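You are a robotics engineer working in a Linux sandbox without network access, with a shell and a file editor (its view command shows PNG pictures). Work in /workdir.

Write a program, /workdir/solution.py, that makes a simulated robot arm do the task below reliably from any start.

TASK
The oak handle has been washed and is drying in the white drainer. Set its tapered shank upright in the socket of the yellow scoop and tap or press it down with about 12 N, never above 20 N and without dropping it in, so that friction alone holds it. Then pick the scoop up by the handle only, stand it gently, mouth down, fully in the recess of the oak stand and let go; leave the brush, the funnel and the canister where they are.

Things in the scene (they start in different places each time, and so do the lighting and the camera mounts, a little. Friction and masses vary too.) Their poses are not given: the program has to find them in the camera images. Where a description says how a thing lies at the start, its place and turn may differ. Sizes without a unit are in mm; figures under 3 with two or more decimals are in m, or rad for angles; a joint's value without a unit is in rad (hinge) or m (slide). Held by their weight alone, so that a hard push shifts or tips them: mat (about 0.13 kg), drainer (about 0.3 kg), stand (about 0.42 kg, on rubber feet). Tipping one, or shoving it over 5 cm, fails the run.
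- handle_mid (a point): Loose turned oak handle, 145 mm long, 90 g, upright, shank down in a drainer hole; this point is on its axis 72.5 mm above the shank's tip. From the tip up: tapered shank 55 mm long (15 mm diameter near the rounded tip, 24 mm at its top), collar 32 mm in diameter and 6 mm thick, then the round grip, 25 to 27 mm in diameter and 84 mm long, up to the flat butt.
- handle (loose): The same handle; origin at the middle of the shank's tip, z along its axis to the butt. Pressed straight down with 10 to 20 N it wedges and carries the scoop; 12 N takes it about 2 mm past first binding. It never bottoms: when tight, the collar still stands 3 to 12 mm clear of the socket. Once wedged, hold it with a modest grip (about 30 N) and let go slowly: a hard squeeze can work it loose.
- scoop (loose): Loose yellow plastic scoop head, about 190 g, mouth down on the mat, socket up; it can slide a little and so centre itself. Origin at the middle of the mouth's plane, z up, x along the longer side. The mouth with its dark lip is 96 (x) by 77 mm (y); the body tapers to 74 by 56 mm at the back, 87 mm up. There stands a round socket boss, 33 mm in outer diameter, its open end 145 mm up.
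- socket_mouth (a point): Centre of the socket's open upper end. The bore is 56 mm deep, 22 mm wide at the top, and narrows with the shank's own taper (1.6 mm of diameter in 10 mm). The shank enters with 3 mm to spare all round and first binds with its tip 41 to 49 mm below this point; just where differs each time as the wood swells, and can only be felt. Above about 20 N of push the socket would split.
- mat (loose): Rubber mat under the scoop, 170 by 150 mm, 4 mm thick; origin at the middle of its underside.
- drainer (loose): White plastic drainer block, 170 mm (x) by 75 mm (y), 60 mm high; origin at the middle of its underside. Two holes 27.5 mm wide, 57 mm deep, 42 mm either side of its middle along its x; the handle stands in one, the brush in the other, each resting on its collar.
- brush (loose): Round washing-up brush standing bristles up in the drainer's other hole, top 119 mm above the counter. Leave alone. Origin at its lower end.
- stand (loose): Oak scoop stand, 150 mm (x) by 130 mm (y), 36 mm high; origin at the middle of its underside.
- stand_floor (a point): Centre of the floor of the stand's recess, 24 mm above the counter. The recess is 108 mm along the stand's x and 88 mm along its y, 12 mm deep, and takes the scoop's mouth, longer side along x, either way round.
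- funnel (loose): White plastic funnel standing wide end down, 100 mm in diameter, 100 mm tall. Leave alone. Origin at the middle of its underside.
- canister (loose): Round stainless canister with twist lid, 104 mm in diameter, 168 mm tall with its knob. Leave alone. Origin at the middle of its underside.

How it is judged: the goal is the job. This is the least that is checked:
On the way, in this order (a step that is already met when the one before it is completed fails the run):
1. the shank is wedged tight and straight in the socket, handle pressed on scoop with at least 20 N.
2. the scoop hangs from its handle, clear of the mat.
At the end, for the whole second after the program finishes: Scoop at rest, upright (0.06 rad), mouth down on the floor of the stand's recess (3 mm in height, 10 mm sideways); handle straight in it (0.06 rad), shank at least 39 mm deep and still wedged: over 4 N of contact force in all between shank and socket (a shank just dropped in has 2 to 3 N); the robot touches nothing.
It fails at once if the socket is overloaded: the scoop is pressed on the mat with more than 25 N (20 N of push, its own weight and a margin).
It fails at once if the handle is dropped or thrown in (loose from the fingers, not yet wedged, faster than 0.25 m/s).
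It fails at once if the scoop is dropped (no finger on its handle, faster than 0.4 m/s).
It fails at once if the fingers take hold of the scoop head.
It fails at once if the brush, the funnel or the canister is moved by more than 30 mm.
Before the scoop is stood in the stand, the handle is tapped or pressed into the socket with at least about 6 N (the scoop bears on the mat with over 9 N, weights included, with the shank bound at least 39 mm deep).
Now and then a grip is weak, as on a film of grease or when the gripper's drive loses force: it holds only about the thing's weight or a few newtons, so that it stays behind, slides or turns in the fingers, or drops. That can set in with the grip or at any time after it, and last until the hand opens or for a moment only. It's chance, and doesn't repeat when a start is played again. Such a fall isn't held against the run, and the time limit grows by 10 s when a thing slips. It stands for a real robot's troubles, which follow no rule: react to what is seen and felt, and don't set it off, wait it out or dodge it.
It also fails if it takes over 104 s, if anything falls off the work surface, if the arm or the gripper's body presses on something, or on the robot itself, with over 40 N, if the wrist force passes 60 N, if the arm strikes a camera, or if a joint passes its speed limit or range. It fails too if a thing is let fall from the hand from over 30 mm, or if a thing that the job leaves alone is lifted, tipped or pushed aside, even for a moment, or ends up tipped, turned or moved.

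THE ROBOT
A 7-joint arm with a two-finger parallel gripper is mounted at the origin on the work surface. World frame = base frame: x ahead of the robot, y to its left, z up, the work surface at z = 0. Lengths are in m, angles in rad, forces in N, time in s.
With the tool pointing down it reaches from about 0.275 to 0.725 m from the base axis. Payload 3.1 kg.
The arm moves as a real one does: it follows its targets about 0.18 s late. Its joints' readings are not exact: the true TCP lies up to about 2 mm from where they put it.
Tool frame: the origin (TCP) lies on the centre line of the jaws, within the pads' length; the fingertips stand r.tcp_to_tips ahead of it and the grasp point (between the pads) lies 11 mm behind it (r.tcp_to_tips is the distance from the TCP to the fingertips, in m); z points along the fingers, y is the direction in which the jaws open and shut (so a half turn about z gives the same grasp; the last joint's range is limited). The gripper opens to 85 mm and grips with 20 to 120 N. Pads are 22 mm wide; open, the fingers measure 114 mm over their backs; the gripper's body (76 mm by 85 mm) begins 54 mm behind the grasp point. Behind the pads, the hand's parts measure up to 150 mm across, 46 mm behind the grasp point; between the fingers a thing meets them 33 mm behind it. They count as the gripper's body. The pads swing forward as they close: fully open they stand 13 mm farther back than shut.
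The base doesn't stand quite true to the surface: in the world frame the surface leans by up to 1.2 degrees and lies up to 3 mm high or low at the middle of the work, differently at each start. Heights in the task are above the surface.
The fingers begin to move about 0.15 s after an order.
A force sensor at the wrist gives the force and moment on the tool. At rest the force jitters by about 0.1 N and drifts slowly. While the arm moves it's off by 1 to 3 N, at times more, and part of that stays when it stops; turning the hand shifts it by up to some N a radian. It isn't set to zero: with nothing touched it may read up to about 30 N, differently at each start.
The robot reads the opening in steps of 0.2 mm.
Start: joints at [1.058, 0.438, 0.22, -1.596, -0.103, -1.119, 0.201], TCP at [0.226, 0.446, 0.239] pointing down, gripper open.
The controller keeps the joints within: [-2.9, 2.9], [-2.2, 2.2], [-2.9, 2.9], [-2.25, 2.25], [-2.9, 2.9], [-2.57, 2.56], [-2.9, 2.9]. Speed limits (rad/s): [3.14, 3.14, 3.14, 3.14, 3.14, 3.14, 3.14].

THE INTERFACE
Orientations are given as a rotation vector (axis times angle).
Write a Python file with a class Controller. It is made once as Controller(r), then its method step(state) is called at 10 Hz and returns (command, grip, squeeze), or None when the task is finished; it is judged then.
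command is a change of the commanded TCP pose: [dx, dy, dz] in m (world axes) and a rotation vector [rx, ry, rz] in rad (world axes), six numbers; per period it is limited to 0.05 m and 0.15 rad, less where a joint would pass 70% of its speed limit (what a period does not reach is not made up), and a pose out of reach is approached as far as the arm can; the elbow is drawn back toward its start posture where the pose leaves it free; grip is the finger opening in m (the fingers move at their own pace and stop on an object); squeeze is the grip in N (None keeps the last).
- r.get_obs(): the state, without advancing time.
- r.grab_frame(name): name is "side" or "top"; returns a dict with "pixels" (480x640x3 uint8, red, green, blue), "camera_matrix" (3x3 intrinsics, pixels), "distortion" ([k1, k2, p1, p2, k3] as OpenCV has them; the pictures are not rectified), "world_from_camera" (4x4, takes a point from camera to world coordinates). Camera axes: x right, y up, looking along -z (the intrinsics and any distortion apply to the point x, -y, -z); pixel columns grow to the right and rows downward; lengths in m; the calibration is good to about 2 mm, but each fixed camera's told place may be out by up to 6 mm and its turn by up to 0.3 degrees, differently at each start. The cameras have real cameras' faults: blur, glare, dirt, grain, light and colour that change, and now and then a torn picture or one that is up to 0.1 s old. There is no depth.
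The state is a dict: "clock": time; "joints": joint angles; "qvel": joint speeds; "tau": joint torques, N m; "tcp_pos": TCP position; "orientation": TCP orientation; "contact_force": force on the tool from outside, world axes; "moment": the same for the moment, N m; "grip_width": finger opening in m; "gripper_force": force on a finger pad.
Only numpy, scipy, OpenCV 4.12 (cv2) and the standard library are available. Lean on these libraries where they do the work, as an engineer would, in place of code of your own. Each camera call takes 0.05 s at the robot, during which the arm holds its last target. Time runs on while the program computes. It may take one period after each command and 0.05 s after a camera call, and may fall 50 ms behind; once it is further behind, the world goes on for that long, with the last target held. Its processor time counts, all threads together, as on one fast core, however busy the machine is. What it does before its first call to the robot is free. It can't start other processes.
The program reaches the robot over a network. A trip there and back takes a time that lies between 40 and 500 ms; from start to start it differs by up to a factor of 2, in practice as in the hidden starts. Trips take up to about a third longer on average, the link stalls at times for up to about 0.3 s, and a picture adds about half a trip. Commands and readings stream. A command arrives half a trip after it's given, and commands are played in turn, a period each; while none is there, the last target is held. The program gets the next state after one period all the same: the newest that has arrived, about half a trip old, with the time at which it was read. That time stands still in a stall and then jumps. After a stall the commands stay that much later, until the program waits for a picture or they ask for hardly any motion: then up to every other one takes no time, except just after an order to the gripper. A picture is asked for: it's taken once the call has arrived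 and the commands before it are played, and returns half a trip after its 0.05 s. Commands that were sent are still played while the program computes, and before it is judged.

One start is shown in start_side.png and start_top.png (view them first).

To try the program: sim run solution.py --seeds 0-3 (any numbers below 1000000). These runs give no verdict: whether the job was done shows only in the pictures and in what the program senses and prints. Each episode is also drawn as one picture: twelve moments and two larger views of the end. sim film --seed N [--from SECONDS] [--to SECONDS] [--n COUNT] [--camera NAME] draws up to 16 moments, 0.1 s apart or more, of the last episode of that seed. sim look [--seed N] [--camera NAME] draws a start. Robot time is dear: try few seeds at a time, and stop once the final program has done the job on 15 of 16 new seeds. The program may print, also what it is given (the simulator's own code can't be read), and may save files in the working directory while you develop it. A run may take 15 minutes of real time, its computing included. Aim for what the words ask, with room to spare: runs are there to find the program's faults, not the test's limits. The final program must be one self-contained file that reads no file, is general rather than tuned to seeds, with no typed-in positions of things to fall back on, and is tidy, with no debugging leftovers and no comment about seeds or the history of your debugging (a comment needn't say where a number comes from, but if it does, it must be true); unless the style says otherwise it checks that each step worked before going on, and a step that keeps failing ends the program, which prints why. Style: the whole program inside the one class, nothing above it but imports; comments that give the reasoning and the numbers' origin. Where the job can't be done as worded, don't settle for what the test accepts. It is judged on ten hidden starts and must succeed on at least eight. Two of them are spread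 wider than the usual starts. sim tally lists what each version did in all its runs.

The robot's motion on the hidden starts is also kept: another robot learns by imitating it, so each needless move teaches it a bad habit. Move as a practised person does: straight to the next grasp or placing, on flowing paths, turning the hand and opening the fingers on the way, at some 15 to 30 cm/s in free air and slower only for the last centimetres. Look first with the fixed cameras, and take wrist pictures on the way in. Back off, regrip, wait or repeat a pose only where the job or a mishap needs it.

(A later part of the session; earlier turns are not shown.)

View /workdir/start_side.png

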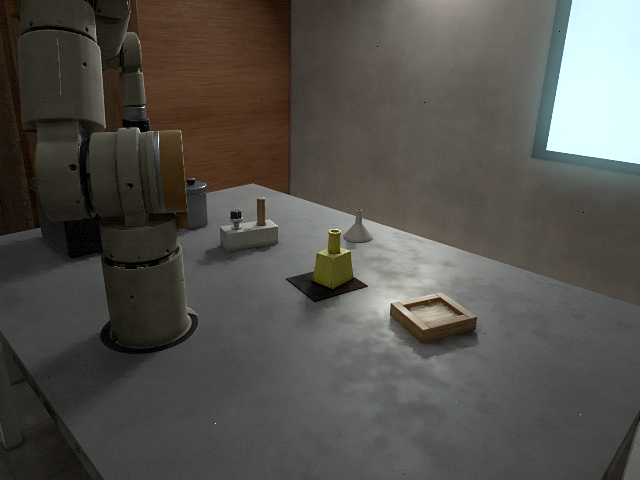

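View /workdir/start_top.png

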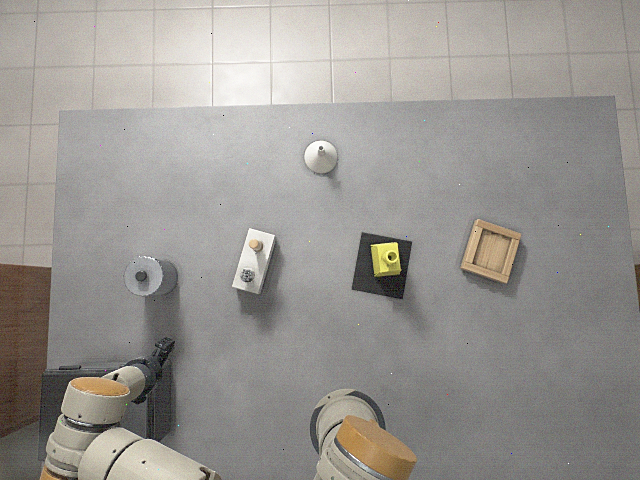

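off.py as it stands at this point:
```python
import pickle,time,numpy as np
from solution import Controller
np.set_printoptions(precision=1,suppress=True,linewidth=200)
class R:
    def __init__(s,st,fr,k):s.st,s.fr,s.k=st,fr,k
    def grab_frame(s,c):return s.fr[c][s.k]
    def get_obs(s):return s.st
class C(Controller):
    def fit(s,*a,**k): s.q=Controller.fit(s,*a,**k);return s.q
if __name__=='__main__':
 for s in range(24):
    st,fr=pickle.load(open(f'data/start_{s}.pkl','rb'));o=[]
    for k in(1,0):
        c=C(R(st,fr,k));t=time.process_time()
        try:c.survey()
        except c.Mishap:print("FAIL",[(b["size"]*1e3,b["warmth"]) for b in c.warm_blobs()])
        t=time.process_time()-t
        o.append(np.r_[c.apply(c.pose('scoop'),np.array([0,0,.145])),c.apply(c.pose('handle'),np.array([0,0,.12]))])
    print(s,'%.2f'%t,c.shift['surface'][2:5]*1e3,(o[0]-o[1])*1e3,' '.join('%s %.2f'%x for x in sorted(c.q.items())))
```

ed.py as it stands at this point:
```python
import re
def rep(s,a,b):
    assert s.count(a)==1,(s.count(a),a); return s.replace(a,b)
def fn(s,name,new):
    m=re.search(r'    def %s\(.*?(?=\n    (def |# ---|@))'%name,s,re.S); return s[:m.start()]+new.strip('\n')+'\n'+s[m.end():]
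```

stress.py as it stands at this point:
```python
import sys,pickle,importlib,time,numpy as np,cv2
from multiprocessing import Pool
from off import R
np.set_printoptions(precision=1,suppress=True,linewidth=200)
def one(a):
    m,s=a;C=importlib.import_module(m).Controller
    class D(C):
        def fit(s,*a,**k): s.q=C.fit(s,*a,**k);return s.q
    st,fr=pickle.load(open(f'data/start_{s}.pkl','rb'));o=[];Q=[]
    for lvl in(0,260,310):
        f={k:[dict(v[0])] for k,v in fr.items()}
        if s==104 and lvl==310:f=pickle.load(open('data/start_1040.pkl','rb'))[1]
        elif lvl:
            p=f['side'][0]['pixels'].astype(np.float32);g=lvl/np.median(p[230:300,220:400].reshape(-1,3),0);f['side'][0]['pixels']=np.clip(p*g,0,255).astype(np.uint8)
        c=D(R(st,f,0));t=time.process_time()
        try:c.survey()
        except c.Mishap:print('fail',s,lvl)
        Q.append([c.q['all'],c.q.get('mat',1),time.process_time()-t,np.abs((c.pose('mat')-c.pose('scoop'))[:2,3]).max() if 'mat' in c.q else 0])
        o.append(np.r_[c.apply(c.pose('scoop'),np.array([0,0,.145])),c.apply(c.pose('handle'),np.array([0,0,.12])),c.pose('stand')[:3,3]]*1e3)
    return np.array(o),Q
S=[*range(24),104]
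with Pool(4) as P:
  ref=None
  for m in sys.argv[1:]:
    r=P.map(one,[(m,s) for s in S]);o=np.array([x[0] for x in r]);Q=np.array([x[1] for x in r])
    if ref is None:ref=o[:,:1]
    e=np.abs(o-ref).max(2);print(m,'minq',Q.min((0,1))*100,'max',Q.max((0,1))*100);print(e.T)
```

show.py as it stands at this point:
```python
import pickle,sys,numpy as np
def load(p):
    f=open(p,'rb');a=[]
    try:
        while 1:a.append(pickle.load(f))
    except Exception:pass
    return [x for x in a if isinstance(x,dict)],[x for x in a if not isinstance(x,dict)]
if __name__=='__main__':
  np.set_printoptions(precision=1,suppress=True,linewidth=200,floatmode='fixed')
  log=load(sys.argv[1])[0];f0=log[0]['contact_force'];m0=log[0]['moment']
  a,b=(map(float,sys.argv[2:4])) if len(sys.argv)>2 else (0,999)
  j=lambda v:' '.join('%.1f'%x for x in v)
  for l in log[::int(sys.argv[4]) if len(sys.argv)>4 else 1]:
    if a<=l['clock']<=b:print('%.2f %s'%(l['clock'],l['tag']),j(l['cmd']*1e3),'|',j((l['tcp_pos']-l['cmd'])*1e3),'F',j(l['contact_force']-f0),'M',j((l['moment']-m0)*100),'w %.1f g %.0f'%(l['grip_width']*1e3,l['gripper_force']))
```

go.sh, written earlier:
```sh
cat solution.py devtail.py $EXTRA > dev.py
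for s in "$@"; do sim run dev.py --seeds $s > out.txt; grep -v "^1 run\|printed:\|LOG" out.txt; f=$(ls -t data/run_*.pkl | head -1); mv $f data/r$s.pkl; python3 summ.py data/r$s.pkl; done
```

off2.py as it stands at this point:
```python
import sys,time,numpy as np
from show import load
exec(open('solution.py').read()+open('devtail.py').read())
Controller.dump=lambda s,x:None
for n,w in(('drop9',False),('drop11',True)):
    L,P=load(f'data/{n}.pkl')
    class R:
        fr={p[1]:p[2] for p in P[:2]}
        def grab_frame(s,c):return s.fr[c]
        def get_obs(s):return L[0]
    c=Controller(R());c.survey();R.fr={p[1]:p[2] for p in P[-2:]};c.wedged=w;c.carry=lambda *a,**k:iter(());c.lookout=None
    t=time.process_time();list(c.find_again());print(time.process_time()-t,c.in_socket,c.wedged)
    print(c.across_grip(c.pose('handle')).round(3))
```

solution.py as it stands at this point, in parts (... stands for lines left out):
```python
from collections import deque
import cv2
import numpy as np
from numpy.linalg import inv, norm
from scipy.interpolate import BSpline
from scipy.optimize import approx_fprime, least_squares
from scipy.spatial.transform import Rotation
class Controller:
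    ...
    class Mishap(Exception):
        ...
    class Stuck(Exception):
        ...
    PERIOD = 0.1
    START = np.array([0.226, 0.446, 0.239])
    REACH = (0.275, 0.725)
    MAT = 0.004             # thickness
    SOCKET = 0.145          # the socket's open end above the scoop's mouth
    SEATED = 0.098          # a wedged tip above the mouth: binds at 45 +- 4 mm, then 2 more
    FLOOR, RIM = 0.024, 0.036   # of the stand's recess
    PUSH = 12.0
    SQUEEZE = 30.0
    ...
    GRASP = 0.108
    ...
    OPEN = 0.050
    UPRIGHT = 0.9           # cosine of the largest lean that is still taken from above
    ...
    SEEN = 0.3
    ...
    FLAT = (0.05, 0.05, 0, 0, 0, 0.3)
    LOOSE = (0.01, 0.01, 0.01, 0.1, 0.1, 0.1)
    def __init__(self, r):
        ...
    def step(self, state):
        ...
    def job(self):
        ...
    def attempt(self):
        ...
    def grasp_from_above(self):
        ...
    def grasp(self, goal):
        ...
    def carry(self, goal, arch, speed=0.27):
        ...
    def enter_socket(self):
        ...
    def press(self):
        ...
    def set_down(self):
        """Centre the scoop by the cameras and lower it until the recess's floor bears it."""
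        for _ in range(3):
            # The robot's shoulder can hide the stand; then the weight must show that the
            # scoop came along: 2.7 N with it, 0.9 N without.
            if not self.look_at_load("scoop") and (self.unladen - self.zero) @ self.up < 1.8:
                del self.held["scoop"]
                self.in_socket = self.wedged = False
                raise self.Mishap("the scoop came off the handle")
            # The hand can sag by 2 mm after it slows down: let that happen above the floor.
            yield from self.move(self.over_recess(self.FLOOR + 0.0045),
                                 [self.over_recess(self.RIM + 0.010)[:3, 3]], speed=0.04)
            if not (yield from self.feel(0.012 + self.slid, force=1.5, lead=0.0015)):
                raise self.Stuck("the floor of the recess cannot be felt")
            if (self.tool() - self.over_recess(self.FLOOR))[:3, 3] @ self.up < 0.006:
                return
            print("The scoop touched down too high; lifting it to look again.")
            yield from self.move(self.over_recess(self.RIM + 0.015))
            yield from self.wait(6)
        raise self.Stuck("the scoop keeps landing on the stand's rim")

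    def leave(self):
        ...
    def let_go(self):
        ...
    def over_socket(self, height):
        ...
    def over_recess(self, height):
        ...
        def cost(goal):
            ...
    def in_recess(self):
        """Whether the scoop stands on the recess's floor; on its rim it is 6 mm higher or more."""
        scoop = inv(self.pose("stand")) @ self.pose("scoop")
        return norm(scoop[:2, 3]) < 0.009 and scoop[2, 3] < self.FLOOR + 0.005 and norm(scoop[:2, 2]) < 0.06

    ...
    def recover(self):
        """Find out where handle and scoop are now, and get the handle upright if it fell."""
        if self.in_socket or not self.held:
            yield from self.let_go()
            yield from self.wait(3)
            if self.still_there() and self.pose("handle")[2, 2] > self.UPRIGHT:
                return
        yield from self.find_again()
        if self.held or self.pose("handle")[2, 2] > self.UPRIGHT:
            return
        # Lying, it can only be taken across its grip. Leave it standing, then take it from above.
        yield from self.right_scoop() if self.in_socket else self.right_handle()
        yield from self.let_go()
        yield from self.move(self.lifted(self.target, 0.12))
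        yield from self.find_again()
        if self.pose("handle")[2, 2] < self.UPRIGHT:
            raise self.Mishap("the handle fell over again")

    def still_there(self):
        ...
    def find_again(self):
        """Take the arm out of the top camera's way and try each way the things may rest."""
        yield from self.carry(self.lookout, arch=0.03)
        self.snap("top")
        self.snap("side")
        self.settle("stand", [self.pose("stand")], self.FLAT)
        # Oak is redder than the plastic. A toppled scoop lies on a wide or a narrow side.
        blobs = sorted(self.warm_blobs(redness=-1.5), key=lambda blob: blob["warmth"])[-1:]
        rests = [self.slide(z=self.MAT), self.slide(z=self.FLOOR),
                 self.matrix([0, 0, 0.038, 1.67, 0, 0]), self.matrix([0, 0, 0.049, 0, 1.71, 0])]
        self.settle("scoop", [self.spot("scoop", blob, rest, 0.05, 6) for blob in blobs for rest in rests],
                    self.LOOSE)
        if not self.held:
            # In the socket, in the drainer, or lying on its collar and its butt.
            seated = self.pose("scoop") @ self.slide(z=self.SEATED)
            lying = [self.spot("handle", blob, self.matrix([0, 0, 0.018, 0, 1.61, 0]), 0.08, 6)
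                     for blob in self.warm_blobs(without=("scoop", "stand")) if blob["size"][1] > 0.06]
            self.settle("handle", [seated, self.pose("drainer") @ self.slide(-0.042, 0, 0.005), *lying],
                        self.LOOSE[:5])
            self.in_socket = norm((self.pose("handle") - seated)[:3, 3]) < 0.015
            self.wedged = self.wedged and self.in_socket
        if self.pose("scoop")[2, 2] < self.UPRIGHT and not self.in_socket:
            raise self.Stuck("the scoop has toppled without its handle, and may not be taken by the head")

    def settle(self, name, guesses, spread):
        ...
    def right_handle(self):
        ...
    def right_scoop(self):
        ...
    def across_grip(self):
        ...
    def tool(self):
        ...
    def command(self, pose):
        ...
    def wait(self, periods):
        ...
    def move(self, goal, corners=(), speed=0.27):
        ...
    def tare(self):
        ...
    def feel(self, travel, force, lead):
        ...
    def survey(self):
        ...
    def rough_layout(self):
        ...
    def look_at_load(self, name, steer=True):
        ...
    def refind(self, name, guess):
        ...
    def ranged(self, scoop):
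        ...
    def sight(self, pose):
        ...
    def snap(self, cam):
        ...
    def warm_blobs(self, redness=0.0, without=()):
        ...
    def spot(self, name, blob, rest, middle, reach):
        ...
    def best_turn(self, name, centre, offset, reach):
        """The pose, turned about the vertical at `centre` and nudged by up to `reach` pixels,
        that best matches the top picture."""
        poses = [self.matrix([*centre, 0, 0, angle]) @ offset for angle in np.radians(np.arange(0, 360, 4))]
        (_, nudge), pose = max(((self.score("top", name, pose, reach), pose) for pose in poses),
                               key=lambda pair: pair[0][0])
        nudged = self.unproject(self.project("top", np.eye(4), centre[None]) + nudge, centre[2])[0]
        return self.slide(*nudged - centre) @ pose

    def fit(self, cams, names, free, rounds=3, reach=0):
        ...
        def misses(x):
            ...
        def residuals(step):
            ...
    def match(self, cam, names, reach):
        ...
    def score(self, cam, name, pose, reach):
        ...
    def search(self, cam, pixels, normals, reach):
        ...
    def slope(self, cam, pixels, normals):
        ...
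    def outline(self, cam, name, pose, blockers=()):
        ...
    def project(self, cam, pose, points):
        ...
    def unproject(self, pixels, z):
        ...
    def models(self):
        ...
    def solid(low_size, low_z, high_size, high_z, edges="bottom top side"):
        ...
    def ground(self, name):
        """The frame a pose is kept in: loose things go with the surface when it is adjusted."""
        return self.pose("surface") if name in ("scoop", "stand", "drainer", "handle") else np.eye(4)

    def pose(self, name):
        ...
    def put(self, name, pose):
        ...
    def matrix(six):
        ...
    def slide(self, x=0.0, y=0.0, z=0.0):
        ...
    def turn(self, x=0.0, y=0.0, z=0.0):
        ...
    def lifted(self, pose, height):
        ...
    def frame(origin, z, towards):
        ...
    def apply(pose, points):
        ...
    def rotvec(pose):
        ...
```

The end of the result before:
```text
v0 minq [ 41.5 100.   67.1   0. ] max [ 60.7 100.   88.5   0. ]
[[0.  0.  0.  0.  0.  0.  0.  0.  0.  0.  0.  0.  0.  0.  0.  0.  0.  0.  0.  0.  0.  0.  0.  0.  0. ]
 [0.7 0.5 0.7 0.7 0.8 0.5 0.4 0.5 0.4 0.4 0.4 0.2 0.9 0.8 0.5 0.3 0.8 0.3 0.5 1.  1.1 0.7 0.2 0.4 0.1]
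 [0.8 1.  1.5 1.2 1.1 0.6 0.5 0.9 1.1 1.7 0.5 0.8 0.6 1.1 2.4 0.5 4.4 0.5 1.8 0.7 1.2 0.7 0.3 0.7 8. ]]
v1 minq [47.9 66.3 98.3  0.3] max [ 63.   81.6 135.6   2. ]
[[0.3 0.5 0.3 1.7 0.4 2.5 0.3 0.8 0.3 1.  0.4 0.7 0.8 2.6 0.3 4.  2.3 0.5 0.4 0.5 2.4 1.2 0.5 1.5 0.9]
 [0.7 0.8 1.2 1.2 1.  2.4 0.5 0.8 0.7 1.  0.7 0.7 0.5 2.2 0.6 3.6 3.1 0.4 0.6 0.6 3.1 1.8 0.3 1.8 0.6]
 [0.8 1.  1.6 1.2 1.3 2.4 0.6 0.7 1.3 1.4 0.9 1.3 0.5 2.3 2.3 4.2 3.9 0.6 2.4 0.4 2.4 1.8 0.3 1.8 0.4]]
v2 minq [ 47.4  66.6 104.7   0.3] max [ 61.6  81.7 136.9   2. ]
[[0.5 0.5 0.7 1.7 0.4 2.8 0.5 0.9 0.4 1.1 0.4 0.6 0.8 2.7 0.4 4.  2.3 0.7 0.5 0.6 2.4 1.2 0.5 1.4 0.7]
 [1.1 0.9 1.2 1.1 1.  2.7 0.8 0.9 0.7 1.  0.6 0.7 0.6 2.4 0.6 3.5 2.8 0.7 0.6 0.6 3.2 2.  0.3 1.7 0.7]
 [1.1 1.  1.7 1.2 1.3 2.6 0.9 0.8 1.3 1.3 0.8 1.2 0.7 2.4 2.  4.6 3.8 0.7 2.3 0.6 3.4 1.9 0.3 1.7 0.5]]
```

```bash
cd /workdir; cat > cmp.py <<'E'
import sys,pickle,importlib,numpy as np
from off import R
np.set_printoptions(precision=1,suppress=True,linewidth=200)
for s in(3,5,13,15,16,20):
  for m in sys.argv[1:]:
    C=importlib.import_module(m).Controller
    class D(C):
        def fit(s,*a,**k): s.q=C.fit(s,*a,**k);return s.q
    st,fr=pickle.load(open(f'data/start_{s}.pkl','rb'));c=D(R(st,fr,0));c.survey()
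    print(s,m,np.r_[c.pose('scoop')[:3,3],c.pose('handle')[:3,3],c.pose('stand')[:3,3]]*1e3,c.shift['surface'][2:5]*1e3,' '.join('%s %.2f'%(k[:3],v) for k,v in sorted(c.q.items())))
E
OMP_NUM_THREADS=1 python3 cmp.py v0 v1
```

```text
3 v0 [ 619.1    4.7    2.2  467.7  238.2    0.9  530.7 -386.1   -4. ] [ -3.9   1.5 -17.6] all 0.57 col 0.51 dra 0.54 fla 0.72 han 0.52 sco 0.59 sta 0.60
3 v1 [ 619.     4.8    3.9  467.6  238.2    2.5  530.7 -385.8   -2.6] [ -2.4   2.2 -19.1] all 0.59 col 0.48 dra 0.54 fla 0.71 han 0.51 mat 0.74 sco 0.59 sta 0.60
5 v0 [ 490.4  -55.8    0.8  509.7  255.2    6.7  596.3 -280.9   -7.4] [-2.3 16.1  5.5] all 0.52 col 0.61 dra 0.45 fla 0.75 han 0.43 sco 0.56 sta 0.48
5 v1 [ 490.5  -56.     2.9  510.   254.9    8.3  596.3 -280.9   -4.9] [-0.4 14.7  4. ] all 0.54 col 0.58 dra 0.46 fla 0.73 han 0.41 mat 0.78 sco 0.56 sta 0.48
13 v0 [ 637.9   33.2    0.7  497.6  310.5    4.9  612.9 -268.7   -4.6] [-1.8  5.4 12.2] all 0.56 col 0.60 dra 0.52 fla 0.57 han 0.58 sco 0.56 sta 0.57
13 v1 [ 637.7   33.1    3.3  497.5  310.1    7.3  612.5 -268.6   -2.1] [ 0.5  5.5 10.1] all 0.58 col 0.58 dra 0.53 fla 0.56 han 0.57 mat 0.75 sco 0.56 sta 0.57
15 v0 [ 557.2  -23.8   -0.1  513.7 -362.6   -5.   622.2  164.3   -0.7] [-3.8 17.3 -2. ] all 0.57 col 0.47 dra 0.54 fla 0.75 han 0.67 sco 0.57 sta 0.58
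15 v1 [ 557.2  -24.     3.8  513.7 -362.3   -1.2  622.   163.7    3.3] [-0.1 17.1 -5.6] all 0.59 col 0.40 dra 0.54 fla 0.73 han 0.66 mat 0.77 sco 0.56 sta 0.59
16 v0 [ 473.9   77.7    5.7  602.2  289.6    4.7  563.  -420.     6.1] [ 2.4 -9.1  0.8] all 0.56 col 0.60 dra 0.52 fla 0.65 han 0.58 sco 0.53 sta 0.58
16 v1 [ 474.1   77.9    3.7  602.6  290.     2.3  563.4 -420.3    4.2] [ 0.4 -9.5  2.9] all 0.58 col 0.59 dra 0.52 fla 0.63 han 0.58 mat 0.77 sco 0.53 sta 0.58
20 v0 [ 611.3  -26.     6.1  516.4  323.7    1.6  431.2 -222.9    2.8] [  0.6 -12.9 -10.1] all 0.58 col 0.52 dra 0.52 fla 0.69 han 0.55 sco 0.58 sta 0.64
20 v1 [ 611.3  -25.9    3.7  516.3  324.    -0.3  431.2 -223.     0.8] [ -1.5 -12.3  -7.5] all 0.60 col 0.53 dra 0.52 fla 0.70 han 0.55 mat 0.77 sco 0.58 sta 0.64
```

```bash
cd /workdir; python3 - <<'E'
from ed import *
for f in('v1.py','v2.py'):
    s=open(f).read()
    s=rep(s,'''        return self.pose("surface") if name in ("scoop", "stand", "drainer", "handle") else np.eye(4)''','''        loose = name in ("scoop", "mat", "stand", "drainer", "handle")
        return self.pose("surface") if loose else np.eye(4)''')
    open(f,'w').write(s)
E
OMP_NUM_THREADS=1 python3 stress.py v0 v1 v2 | tail -8
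```

```text
v1 minq [ 49.1  70.3 107.7   0.3] max [ 63.1  84.8 137.    1.9]
[[0.1 0.3 0.4 0.4 0.3 0.3 0.4 0.3 0.3 0.3 0.2 0.8 0.2 0.3 0.1 0.2 0.2 0.3 0.4 0.2 0.2 0.1 0.2 0.1 0.4]
 [0.8 0.7 1.  1.2 0.9 0.5 0.5 0.7 0.6 0.7 0.6 0.8 0.8 0.6 0.6 0.5 0.5 0.6 0.9 1.  1.3 0.8 0.3 0.7 0.3]
 [0.9 1.  1.4 1.5 1.2 0.9 0.7 0.7 1.3 1.4 0.7 1.2 0.7 0.8 2.6 0.7 1.  0.8 1.5 0.7 1.3 0.9 0.4 0.9 2.4]]
v2 minq [ 48.5  70.9 113.9   0.2] max [ 61.8  85.  141.4   1.9]
[[0.5 0.4 0.8 0.3 0.3 0.6 0.4 0.6 0.3 0.3 0.2 0.9 0.3 0.4 0.4 0.3 0.3 0.8 0.6 0.4 0.3 0.2 0.3 0.7 0.5]
 [1.  0.7 1.1 1.1 0.9 0.7 0.6 0.9 0.6 0.6 0.5 0.9 0.8 0.6 0.5 0.5 0.4 0.7 0.8 1.  1.3 0.8 0.3 0.9 0.5]
 [1.1 0.9 1.4 1.5 1.2 1.1 0.6 0.9 1.2 1.3 0.7 1.4 0.8 1.2 2.5 0.8 1.  0.8 1.3 0.9 1.4 1.  0.4 1.1 2. ]]
```

```bash
cd /workdir; python3 - <<'E'
from ed import *
s=open('v1.py').read()
s=rep(s,'''        poses = [self.matrix([*centre, 0, 0, angle]) @ offset for angle in np.radians(np.arange(0, 360, 4))]''','''        # What stands upright on the centre looks the same after half a turn.
        angles = np.radians(np.arange(0, 360 if norm(offset[:2, 3]) > 0.001 else 180, 4))
        poses = [self.matrix([*centre, 0, 0, angle]) @ offset for angle in angles]''')
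s=rep(s,'''        if self.in_socket or not self.held:
''','''        # A quick look will often do, but not if that is what has just raised the doubt.
        if (self.in_socket or not self.held) and not self.placed:
''')
s=rep(s,'''        self.settle("stand", [self.pose("stand")], self.FLAT)''','''        self.settle("stand", [self.pose("stand")], (0.01, 0.01, 0.003, 0, 0, 0.1))''')
s=rep(s,'''floor; on its rim it is 6 mm higher or more."""''','''floor; on the rim it leans, or is 12 mm higher."""''')
s=rep(s,"scoop[2, 3] < self.FLOOR + 0.005","scoop[2, 3] < self.FLOOR + 0.007")
s=rep(s,"@ self.up < 0.006:","@ self.up < 0.007:")
open('solution.py','w').write(s)
E
OMP_NUM_THREADS=1 python3 stress.py v0 solution | tail -4; OMP_NUM_THREADS=1 python3 - <<'E'
exec(open('off2.py').read().replace("c.across_grip(c.pose('handle'))","c.across_grip()"))
E
bash go.sh 104; sim run solution.py --seeds 200-207 | grep -v "drawn\|printed"
```

```text
solution minq [49.1 70.3 90.8  0.3] max [ 63.1  84.8 117.1   1.9]
[[0.1 0.3 0.4 0.4 0.3 0.3 0.4 0.3 0.3 0.3 0.2 0.8 0.2 0.3 0.1 0.2 0.2 0.3 0.4 0.2 0.2 0.1 0.2 0.1 0.4]
 [0.8 0.7 1.  1.2 0.9 0.5 0.5 0.7 0.6 0.7 0.6 0.8 0.8 0.6 0.6 0.5 0.5 0.6 0.9 1.  1.3 0.8 0.3 0.7 0.3]
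 [0.9 1.  1.4 1.5 1.2 0.9 0.7 0.7 1.3 1.4 0.7 1.2 0.7 0.8 2.6 0.7 1.  0.8 1.5 0.7 1.3 0.9 0.4 0.9 2.4]]
  survey all 0.59 column 0.61 drainer 0.50 flange 0.71 handle 0.50 mat 0.83 scoop 0.54 stand 0.58
  settle stand [0.59] [[0.0, -0.0, 1.0], [-0.031, -0.379, 0.0]]
  settle scoop [0.53, 0.52, 0.3, 0.32] [[0.002, 0.005, 1.0], [0.103, 0.041, 0.004]]
  settle handle [0.28, 0.39, 0.54, 0.25, 0.25] [[0.133, -0.99, -0.04], [-0.084, 0.161, 0.019]]
1.257862187 False False
[[-0.116  0.991 -0.067  0.427]
 [ 0.917  0.133  0.376  0.077]
 [ 0.381 -0.018 -0.924  0.019]
 [ 0.     0.     0.     1.   ]]
  survey all 0.56 column 0.56 drainer 0.47 flange 0.72 handle 0.62 mat 0.76 scoop 0.47 stand 0.56
  settle stand [0.52] [[-0.0, -0.0, 1.0], [-0.088, 0.297, -0.001]]
  settle scoop [0.28, 0.27, 0.54, 0.38] [[-0.025, 0.993, -0.112], [0.087, 0.131, 0.04]]
  settle handle [0.48, 0.25, 0.29] [[-0.047, 0.995, -0.091], [0.086, 0.222, 0.027]]
0.7945712800000004 True True
[[-0.04   0.999  0.025  0.582]
 [ 0.9    0.047 -0.433  0.307]
 [-0.433  0.006 -0.901  0.017]
 [ 0.     0.     0.     1.   ]]
seed 104: ran (24.55 s, 0.96 s of it while the program computed)
  peaks (forces smoothed over 0.04 s; joint_speed as a share of its limit): {'wrist_N': 13.57, 'joint_speed': 0.35}
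      survey all 0.49 column 0.52 drainer 0.37 flange 0.62 handle 0.39 mat 0.76 scoop 0.44 stand 0.51
      load handle [0.49] [ 0.2 -0.2 -6.1] [ 0. -1.]
      load handle [0.43] [0. 0. 0.] [-0.  0.]
      depth 42.5
      load scoop [0.42] [1.  1.6 0.3] 13.0
      floor at 2.7
      still True [0.39, 0.49] [ 1.2 -0.6 23.6]
    Done: the scoop stands in the recess with its handle wedged in.
seed 104 drawn, picture: /workdir/pics/film_64_104.png
    grasp_from_above@0.0 2N, carry_to_socket@5.9 2N [w 25.1-25.3 g 30], enter_socket@8.5 1N, press@12.9 12N, carry_to_stand@15.7 14N, set_down@17.7 4N, leave@20.7 7N
seed 200: ran (30.92 s, 0.88 s of it while the program computed)
  peaks (forces smoothed over 0.04 s; joint_speed as a share of its limit): {'wrist_N': 12.45, 'joint_speed': 0.21}
    Done: the scoop stands in the recess with its handle wedged in.
seed 201: ran (35.0 s, 0.91 s of it while the program computed)
  peaks (forces smoothed over 0.04 s; joint_speed as a share of its limit): {'wrist_N': 13.82, 'joint_speed': 0.21}
    At 18.5 s the handle slid in the fingers instead of wedging; trying again.
    Done: the scoop stands in the recess with its handle wedged in.
seed 202: ran (25.77 s, 0.94 s of it while the program computed)
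  peaks (forces smoothed over 0.04 s; joint_speed as a share of its limit): {'wrist_N': 13.38, 'joint_speed': 0.2}
    Done: the scoop stands in the recess with its handle wedged in.
seed 203: ran (28.87 s, 0.93 s of it while the program computed)
  peaks (forces smoothed over 0.04 s; joint_speed as a share of its limit): {'wrist_N': 14.02, 'joint_speed': 0.26}
    Done: the scoop stands in the recess with its handle wedged in.
seed 204: ran (28.52 s, 0.95 s of it while the program computed)
  peaks (forces smoothed over 0.04 s; joint_speed as a share of its limit): {'wrist_N': 12.7, 'joint_speed': 0.21}
    Done: the scoop stands in the recess with its handle wedged in.
seed 205: ran (29.97 s, 0.88 s of it while the program computed)
  peaks (forces smoothed over 0.04 s; joint_speed as a share of its limit): {'wrist_N': 11.79, 'joint_speed': 0.32}
    Done: the scoop stands in the recess with its handle wedged in.
seed 206: ran (26.56 s, 0.95 s of it while the program computed)
  peaks (forces smoothed over 0.04 s; joint_speed as a share of its limit): {'wrist_N': 13.74, 'joint_speed': 0.24}
    Done: the scoop stands in the recess with its handle wedged in.
seed 207: ran (26.93 s, 1.02 s of it while the program computed)
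  peaks (forces smoothed over 0.04 s; joint_speed as a share of its limit): {'wrist_N': 11.64, 'joint_speed': 0.29}
    Done: the scoop stands in the recess with its handle wedged in.
8 run
```

```bash
cd /workdir; sim run solution.py --seeds 208-215 | grep -v "drawn\|printed"; sim tally | tail -4; python3 - <<'E'
import cv2,glob,numpy as np
t=[]
for s in range(200,216):
    im=cv2.imread(glob.glob(f'pics/film_*_{s}.png')[0])[675:,600:][140:350,160:460]
    im=cv2.resize(im,None,fx=1.6,fy=1.6,interpolation=cv2.INTER_CUBIC);cv2.putText(im,str(s),(420,20),0,.7,(0,255,255),2);t.append(im)
cv2.imwrite('pics/ends.png',np.vstack([np.hstack(t[i:i+4]) for i in range(0,16,4)]))
E
```

View /workdir/pics/ends.png

```text
seed 208: ran (27.38 s, 0.97 s of it while the program computed)
  peaks (forces smoothed over 0.04 s; joint_speed as a share of its limit): {'wrist_N': 14.47, 'joint_speed': 0.23}
    Done: the scoop stands in the recess with its handle wedged in.
seed 209: ran (25.19 s, 1.02 s of it while the program computed)
  peaks (forces smoothed over 0.04 s; joint_speed as a share of its limit): {'wrist_N': 13.51, 'joint_speed': 0.23}
    Done: the scoop stands in the recess with its handle wedged in.
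seed 210: ran (57.85 s, 1.52 s of it while the program computed)
  peaks (forces smoothed over 0.04 s; joint_speed as a share of its limit): {'wrist_N': 35.01, 'joint_speed': 0.55}
    The scoop touched down too high; lifting it to look again.
    At 31.8 s the scoop is not seen standing in the recess; trying again.
    At 52.4 s the stand cannot be found; trying again.
    At 54.3 s the stand cannot be found; trying again.
    Giving up: the stand cannot be found.
seed 211: ran (30.92 s, 0.96 s of it while the program computed)
  peaks (forces smoothed over 0.04 s; joint_speed as a share of its limit): {'wrist_N': 14.65, 'joint_speed': 0.25}
    Done: the scoop stands in the recess with its handle wedged in.
seed 212: ran (28.91 s, 1.09 s of it while the program computed)
  peaks (forces smoothed over 0.04 s; joint_speed as a share of its limit): {'wrist_N': 14.01, 'joint_speed': 0.22}
    Done: the scoop stands in the recess with its handle wedged in.
seed 213: ran (27.82 s, 0.88 s of it while the program computed)
  peaks (forces smoothed over 0.04 s; joint_speed as a share of its limit): {'wrist_N': 13.44, 'joint_speed': 0.21}
    Done: the scoop stands in the recess with its handle wedged in.
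seed 214: ran (29.24 s, 0.88 s of it while the program computed)
  peaks (forces smoothed over 0.04 s; joint_speed as a share of its limit): {'wrist_N': 13.18, 'joint_speed': 0.37}
    Done: the scoop stands in the recess with its handle wedged in.
seed 215: ran (26.18 s, 0.87 s of it while the program computed)
  peaks (forces smoothed over 0.04 s; joint_speed as a share of its limit): {'wrist_N': 13.44, 'joint_speed': 0.27}
    Done: the scoop stands in the recess with its handle wedged in.
8 run
version 23, solution.py: 8 runs, on seeds 100-107; peak wrist force 35 N, highest fall 3 mm, largest shift of a thing to be left alone 1 mm
version 24, dev.py: 1 runs, on seeds 104; peak wrist force 13 N, highest fall 0 mm, largest shift of a thing to be left alone 1 mm
version 25, dev.py: 1 runs, on seeds 104; peak wrist force 14 N, highest fall 0 mm, largest shift of a thing to be left alone 1 mm
version 26, solution.py as it stands: 16 runs, on seeds 200-215; peak wrist force 35 N, highest fall 25 mm, largest shift of a thing to be left alone 2 mm
```

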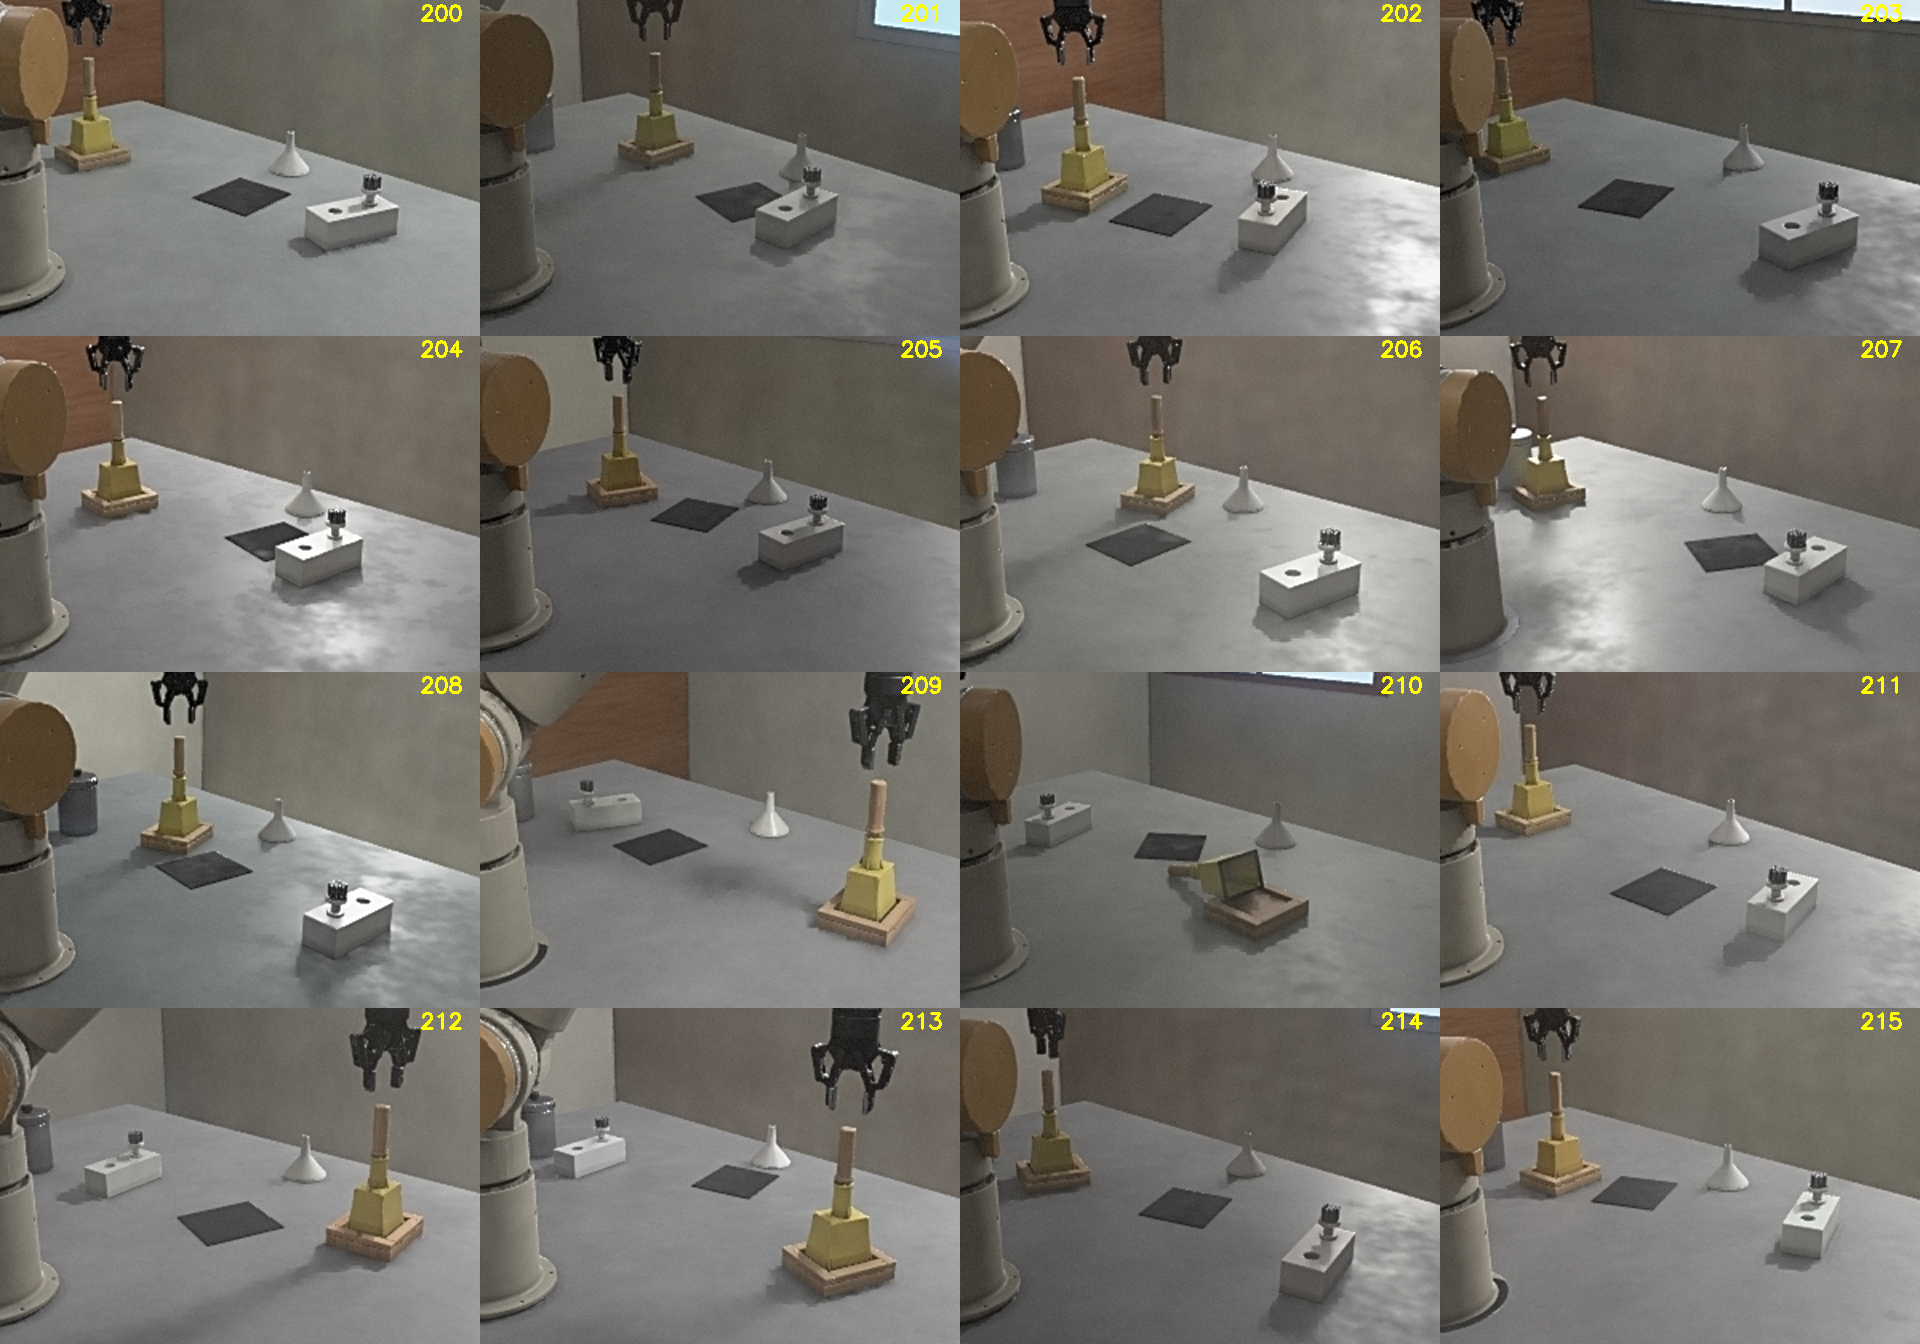

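```bash
cd /workdir; f=$(sim film --seed 210 --from 16 --to 32 --n 16 --camera side | awk '{print $2}'); python3 - $f <<'E'
import cv2,sys,numpy as np
im=cv2.imread(sys.argv[1]);t=[]
for i in range(16):
    c=im[i//4*225:,i%4*300:][:225,:300];z=cv2.resize(c[55:165,115:225],None,fx=4,fy=4,interpolation=cv2.INTER_CUBIC);z=cv2.convertScaleAbs(z,alpha=1.7);z[:16,:80]=c[:16,:80];t.append(z)
cv2.imwrite('pics/z.png',np.vstack([np.hstack(t[i:i+4]) for i in range(0,16,4)]))
E
```

View /workdir/pics/z.png

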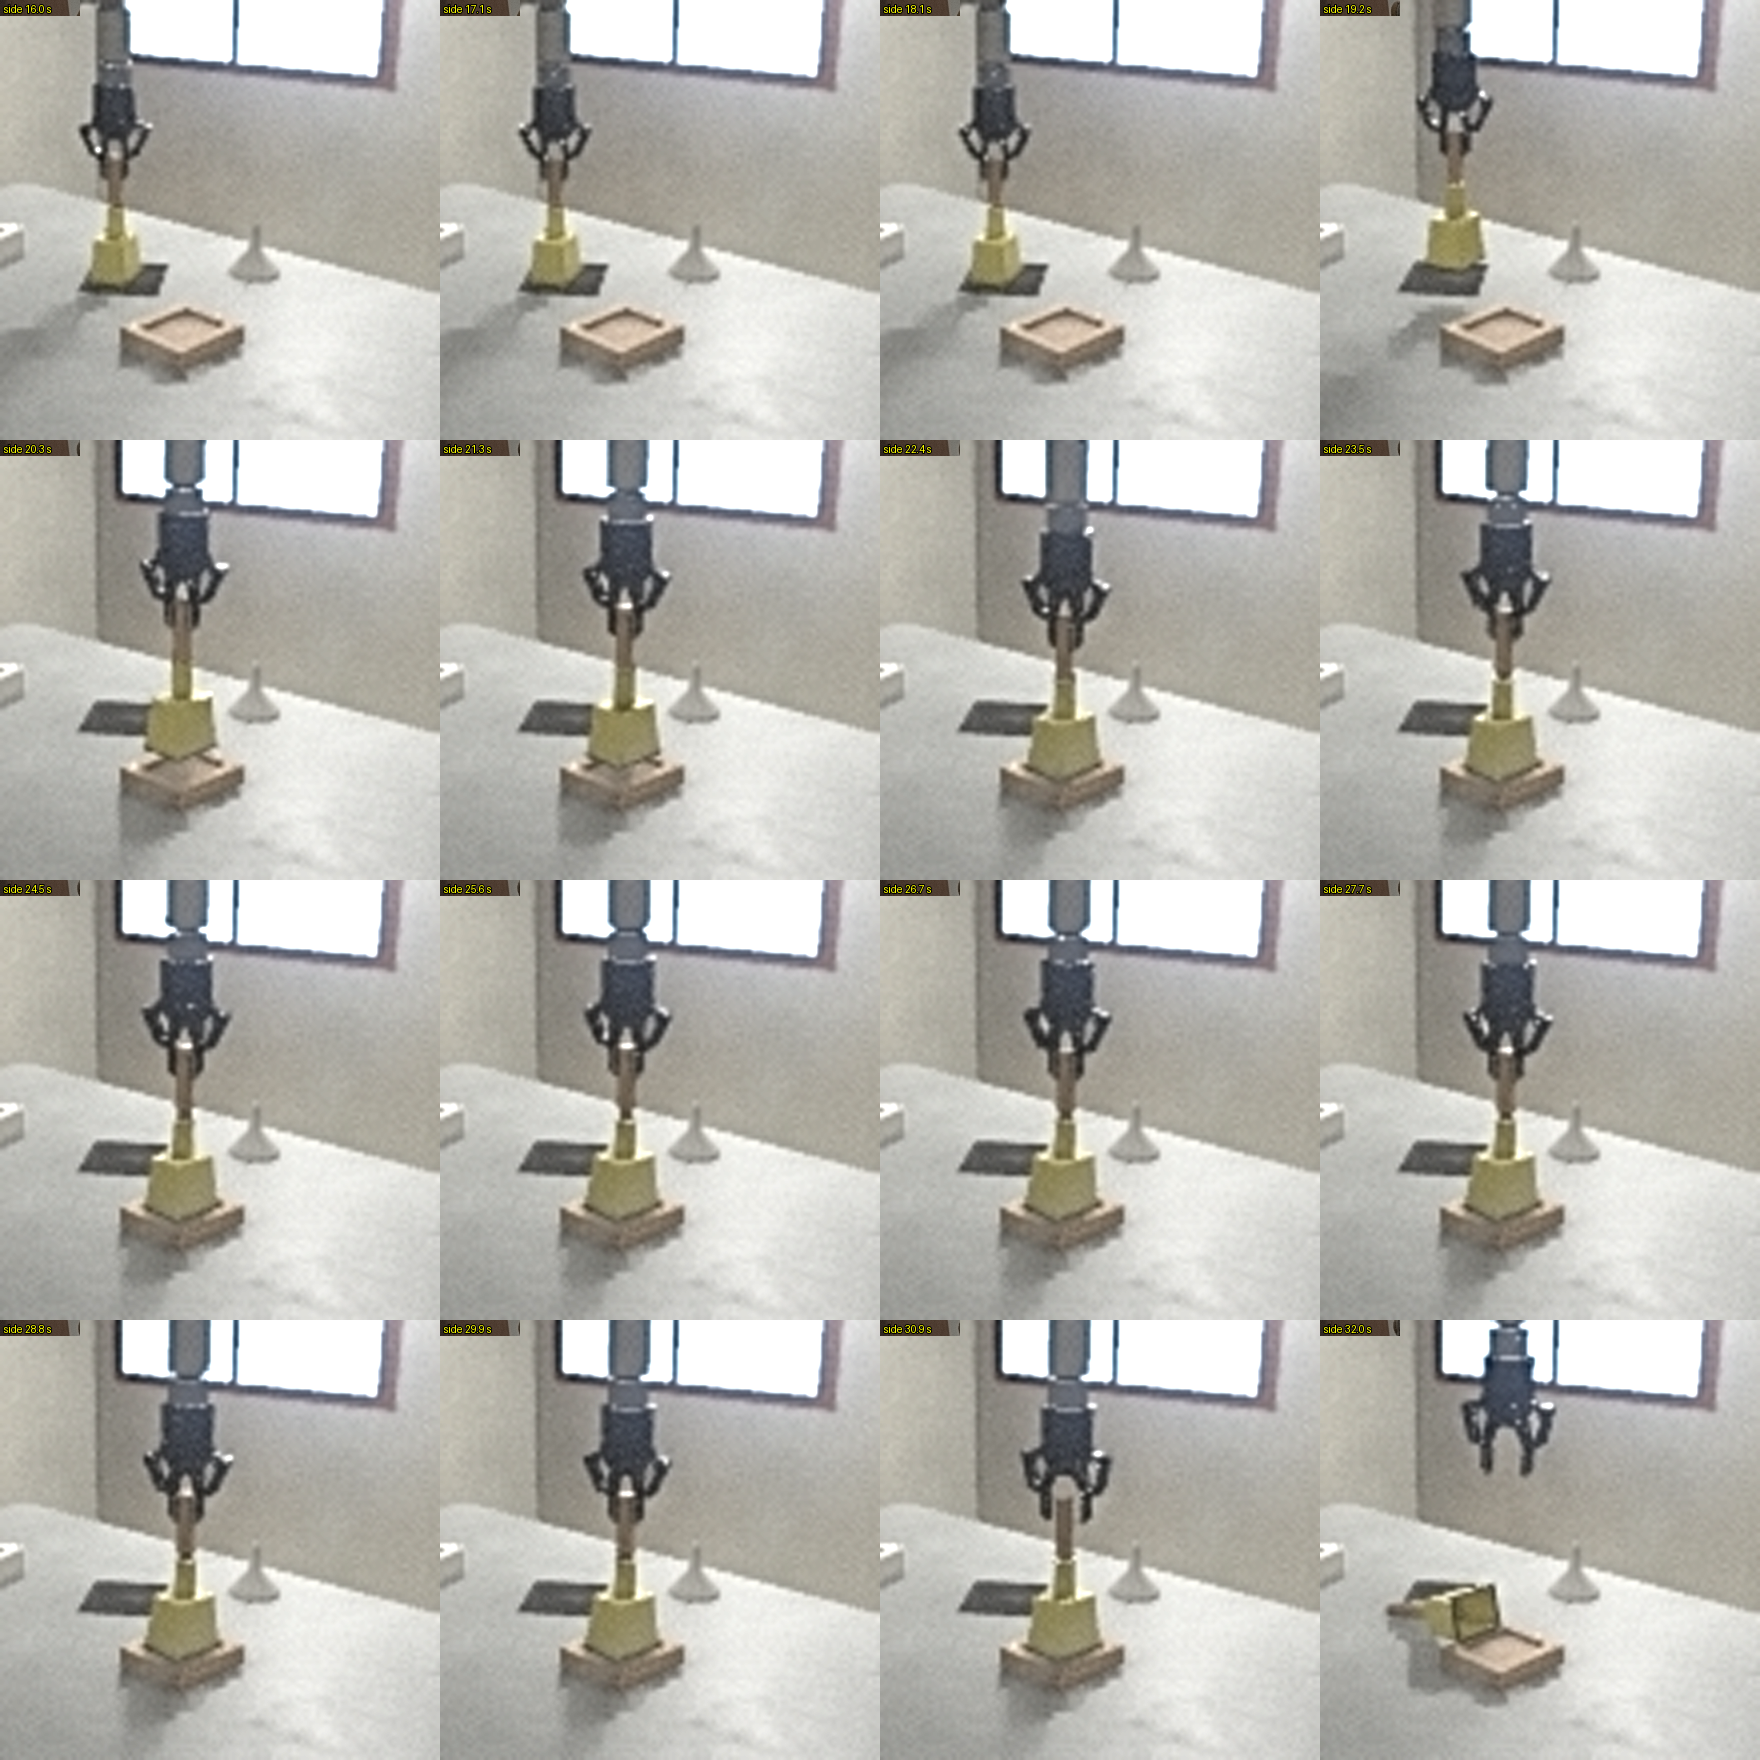

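```bash
cd /workdir; cat > off4.py <<'E'
from off import *
from show import load
rng=np.random.default_rng(0);A=[]
for s in(12,13,14,16,18,19):
    L,P=load(f'data/r{s}.pkl');r=R(L[0],{p[1]:[p[2]] for p in P[:2]},0);c=C(r);c.survey()
    p=[p for p in P if p[1]=='top' and 'scoop' in p[5]][0];r.fr={'top':[p[2]]};r.st=c.state=p[3];T=c.tool()@p[5]['scoop'];o=[]
    # ask for the scoop at places that the arm covers, where any correction is false
    hid=c.unproject(c.project('top',np.eye(4),(p[3]['tcp_pos']+[0,0,.35])[None]),.08)[0]
    for k in range(40):
        U=T.copy();U[:2,3]=hid[:2]+rng.uniform(-.03,.03,2);o.append(np.linalg.norm((c.ranged(U)-U)[:3,3])*1e3)
    print(s,np.mean(np.array(o)>5.5),max(o));A+=o
print(np.mean(np.array(A)>5.5))
E
OMP_NUM_THREADS=1 python3 off4.py; grep -n "open(\|pickle\|seed" solution.py; sim tally | tail -1
```

```text
12 0.125 14.999999999999977
13 0.125 9.0
14 0.1 12.999999999999995
16 0.025 6.000000000000016
18 0.05 8.999999999999995
19 0.1 13.000000000000034
0.0875
version 26, solution.py as it stands: 16 runs, on seeds 200-215; peak wrist force 35 N, highest fall 25 mm, largest shift of a thing to be left alone 2 mm
```

```bash
cd /workdir && python -m py_compile solution.py && wc -l solution.py && head -12 solution.py && grep -nE "^(class|def|[A-Za-z_]+ *=)" solution.py; grep -niE "seed|open\(|imwrite|np\.save|np\.load|pickle|debug" solution.py; sim tally | tail -8
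```

```text
812 solution.py
from collections import deque

import cv2
import numpy as np
from numpy.linalg import inv, norm
from scipy.interpolate import BSpline
from scipy.optimize import approx_fprime, least_squares
from scipy.spatial.transform import Rotation


class Controller:
    """Wedge the oak handle in the scoop's socket, then stand the scoop in its stand.
11:class Controller:
version 19, dev.py: 1 runs, on seeds 17; peak wrist force 13 N, highest fall 0 mm, largest shift of a thing to be left alone 0 mm
version 20, dev.py: 1 runs, on seeds 18; peak wrist force 15 N, highest fall 28 mm, largest shift of a thing to be left alone 1 mm
version 21, dev.py: 1 runs, on seeds 19; peak wrist force 22 N, highest fall 16 mm, largest shift of a thing to be left alone 2 mm
version 22, dev.py: 1 runs, on seeds 23; peak wrist force 14 N, highest fall 0 mm, largest shift of a thing to be left alone 0 mm
version 23, solution.py: 8 runs, on seeds 100-107; peak wrist force 35 N, highest fall 3 mm, largest shift of a thing to be left alone 1 mm
version 24, dev.py: 1 runs, on seeds 104; peak wrist force 13 N, highest fall 0 mm, largest shift of a thing to be left alone 1 mm
version 25, dev.py: 1 runs, on seeds 104; peak wrist force 14 N, highest fall 0 mm, largest shift of a thing to be left alone 1 mm
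version 26, solution.py as it stands: 16 runs, on seeds 200-215; peak wrist force 35 N, highest fall 25 mm, largest shift of a thing to be left alone 2 mm
```

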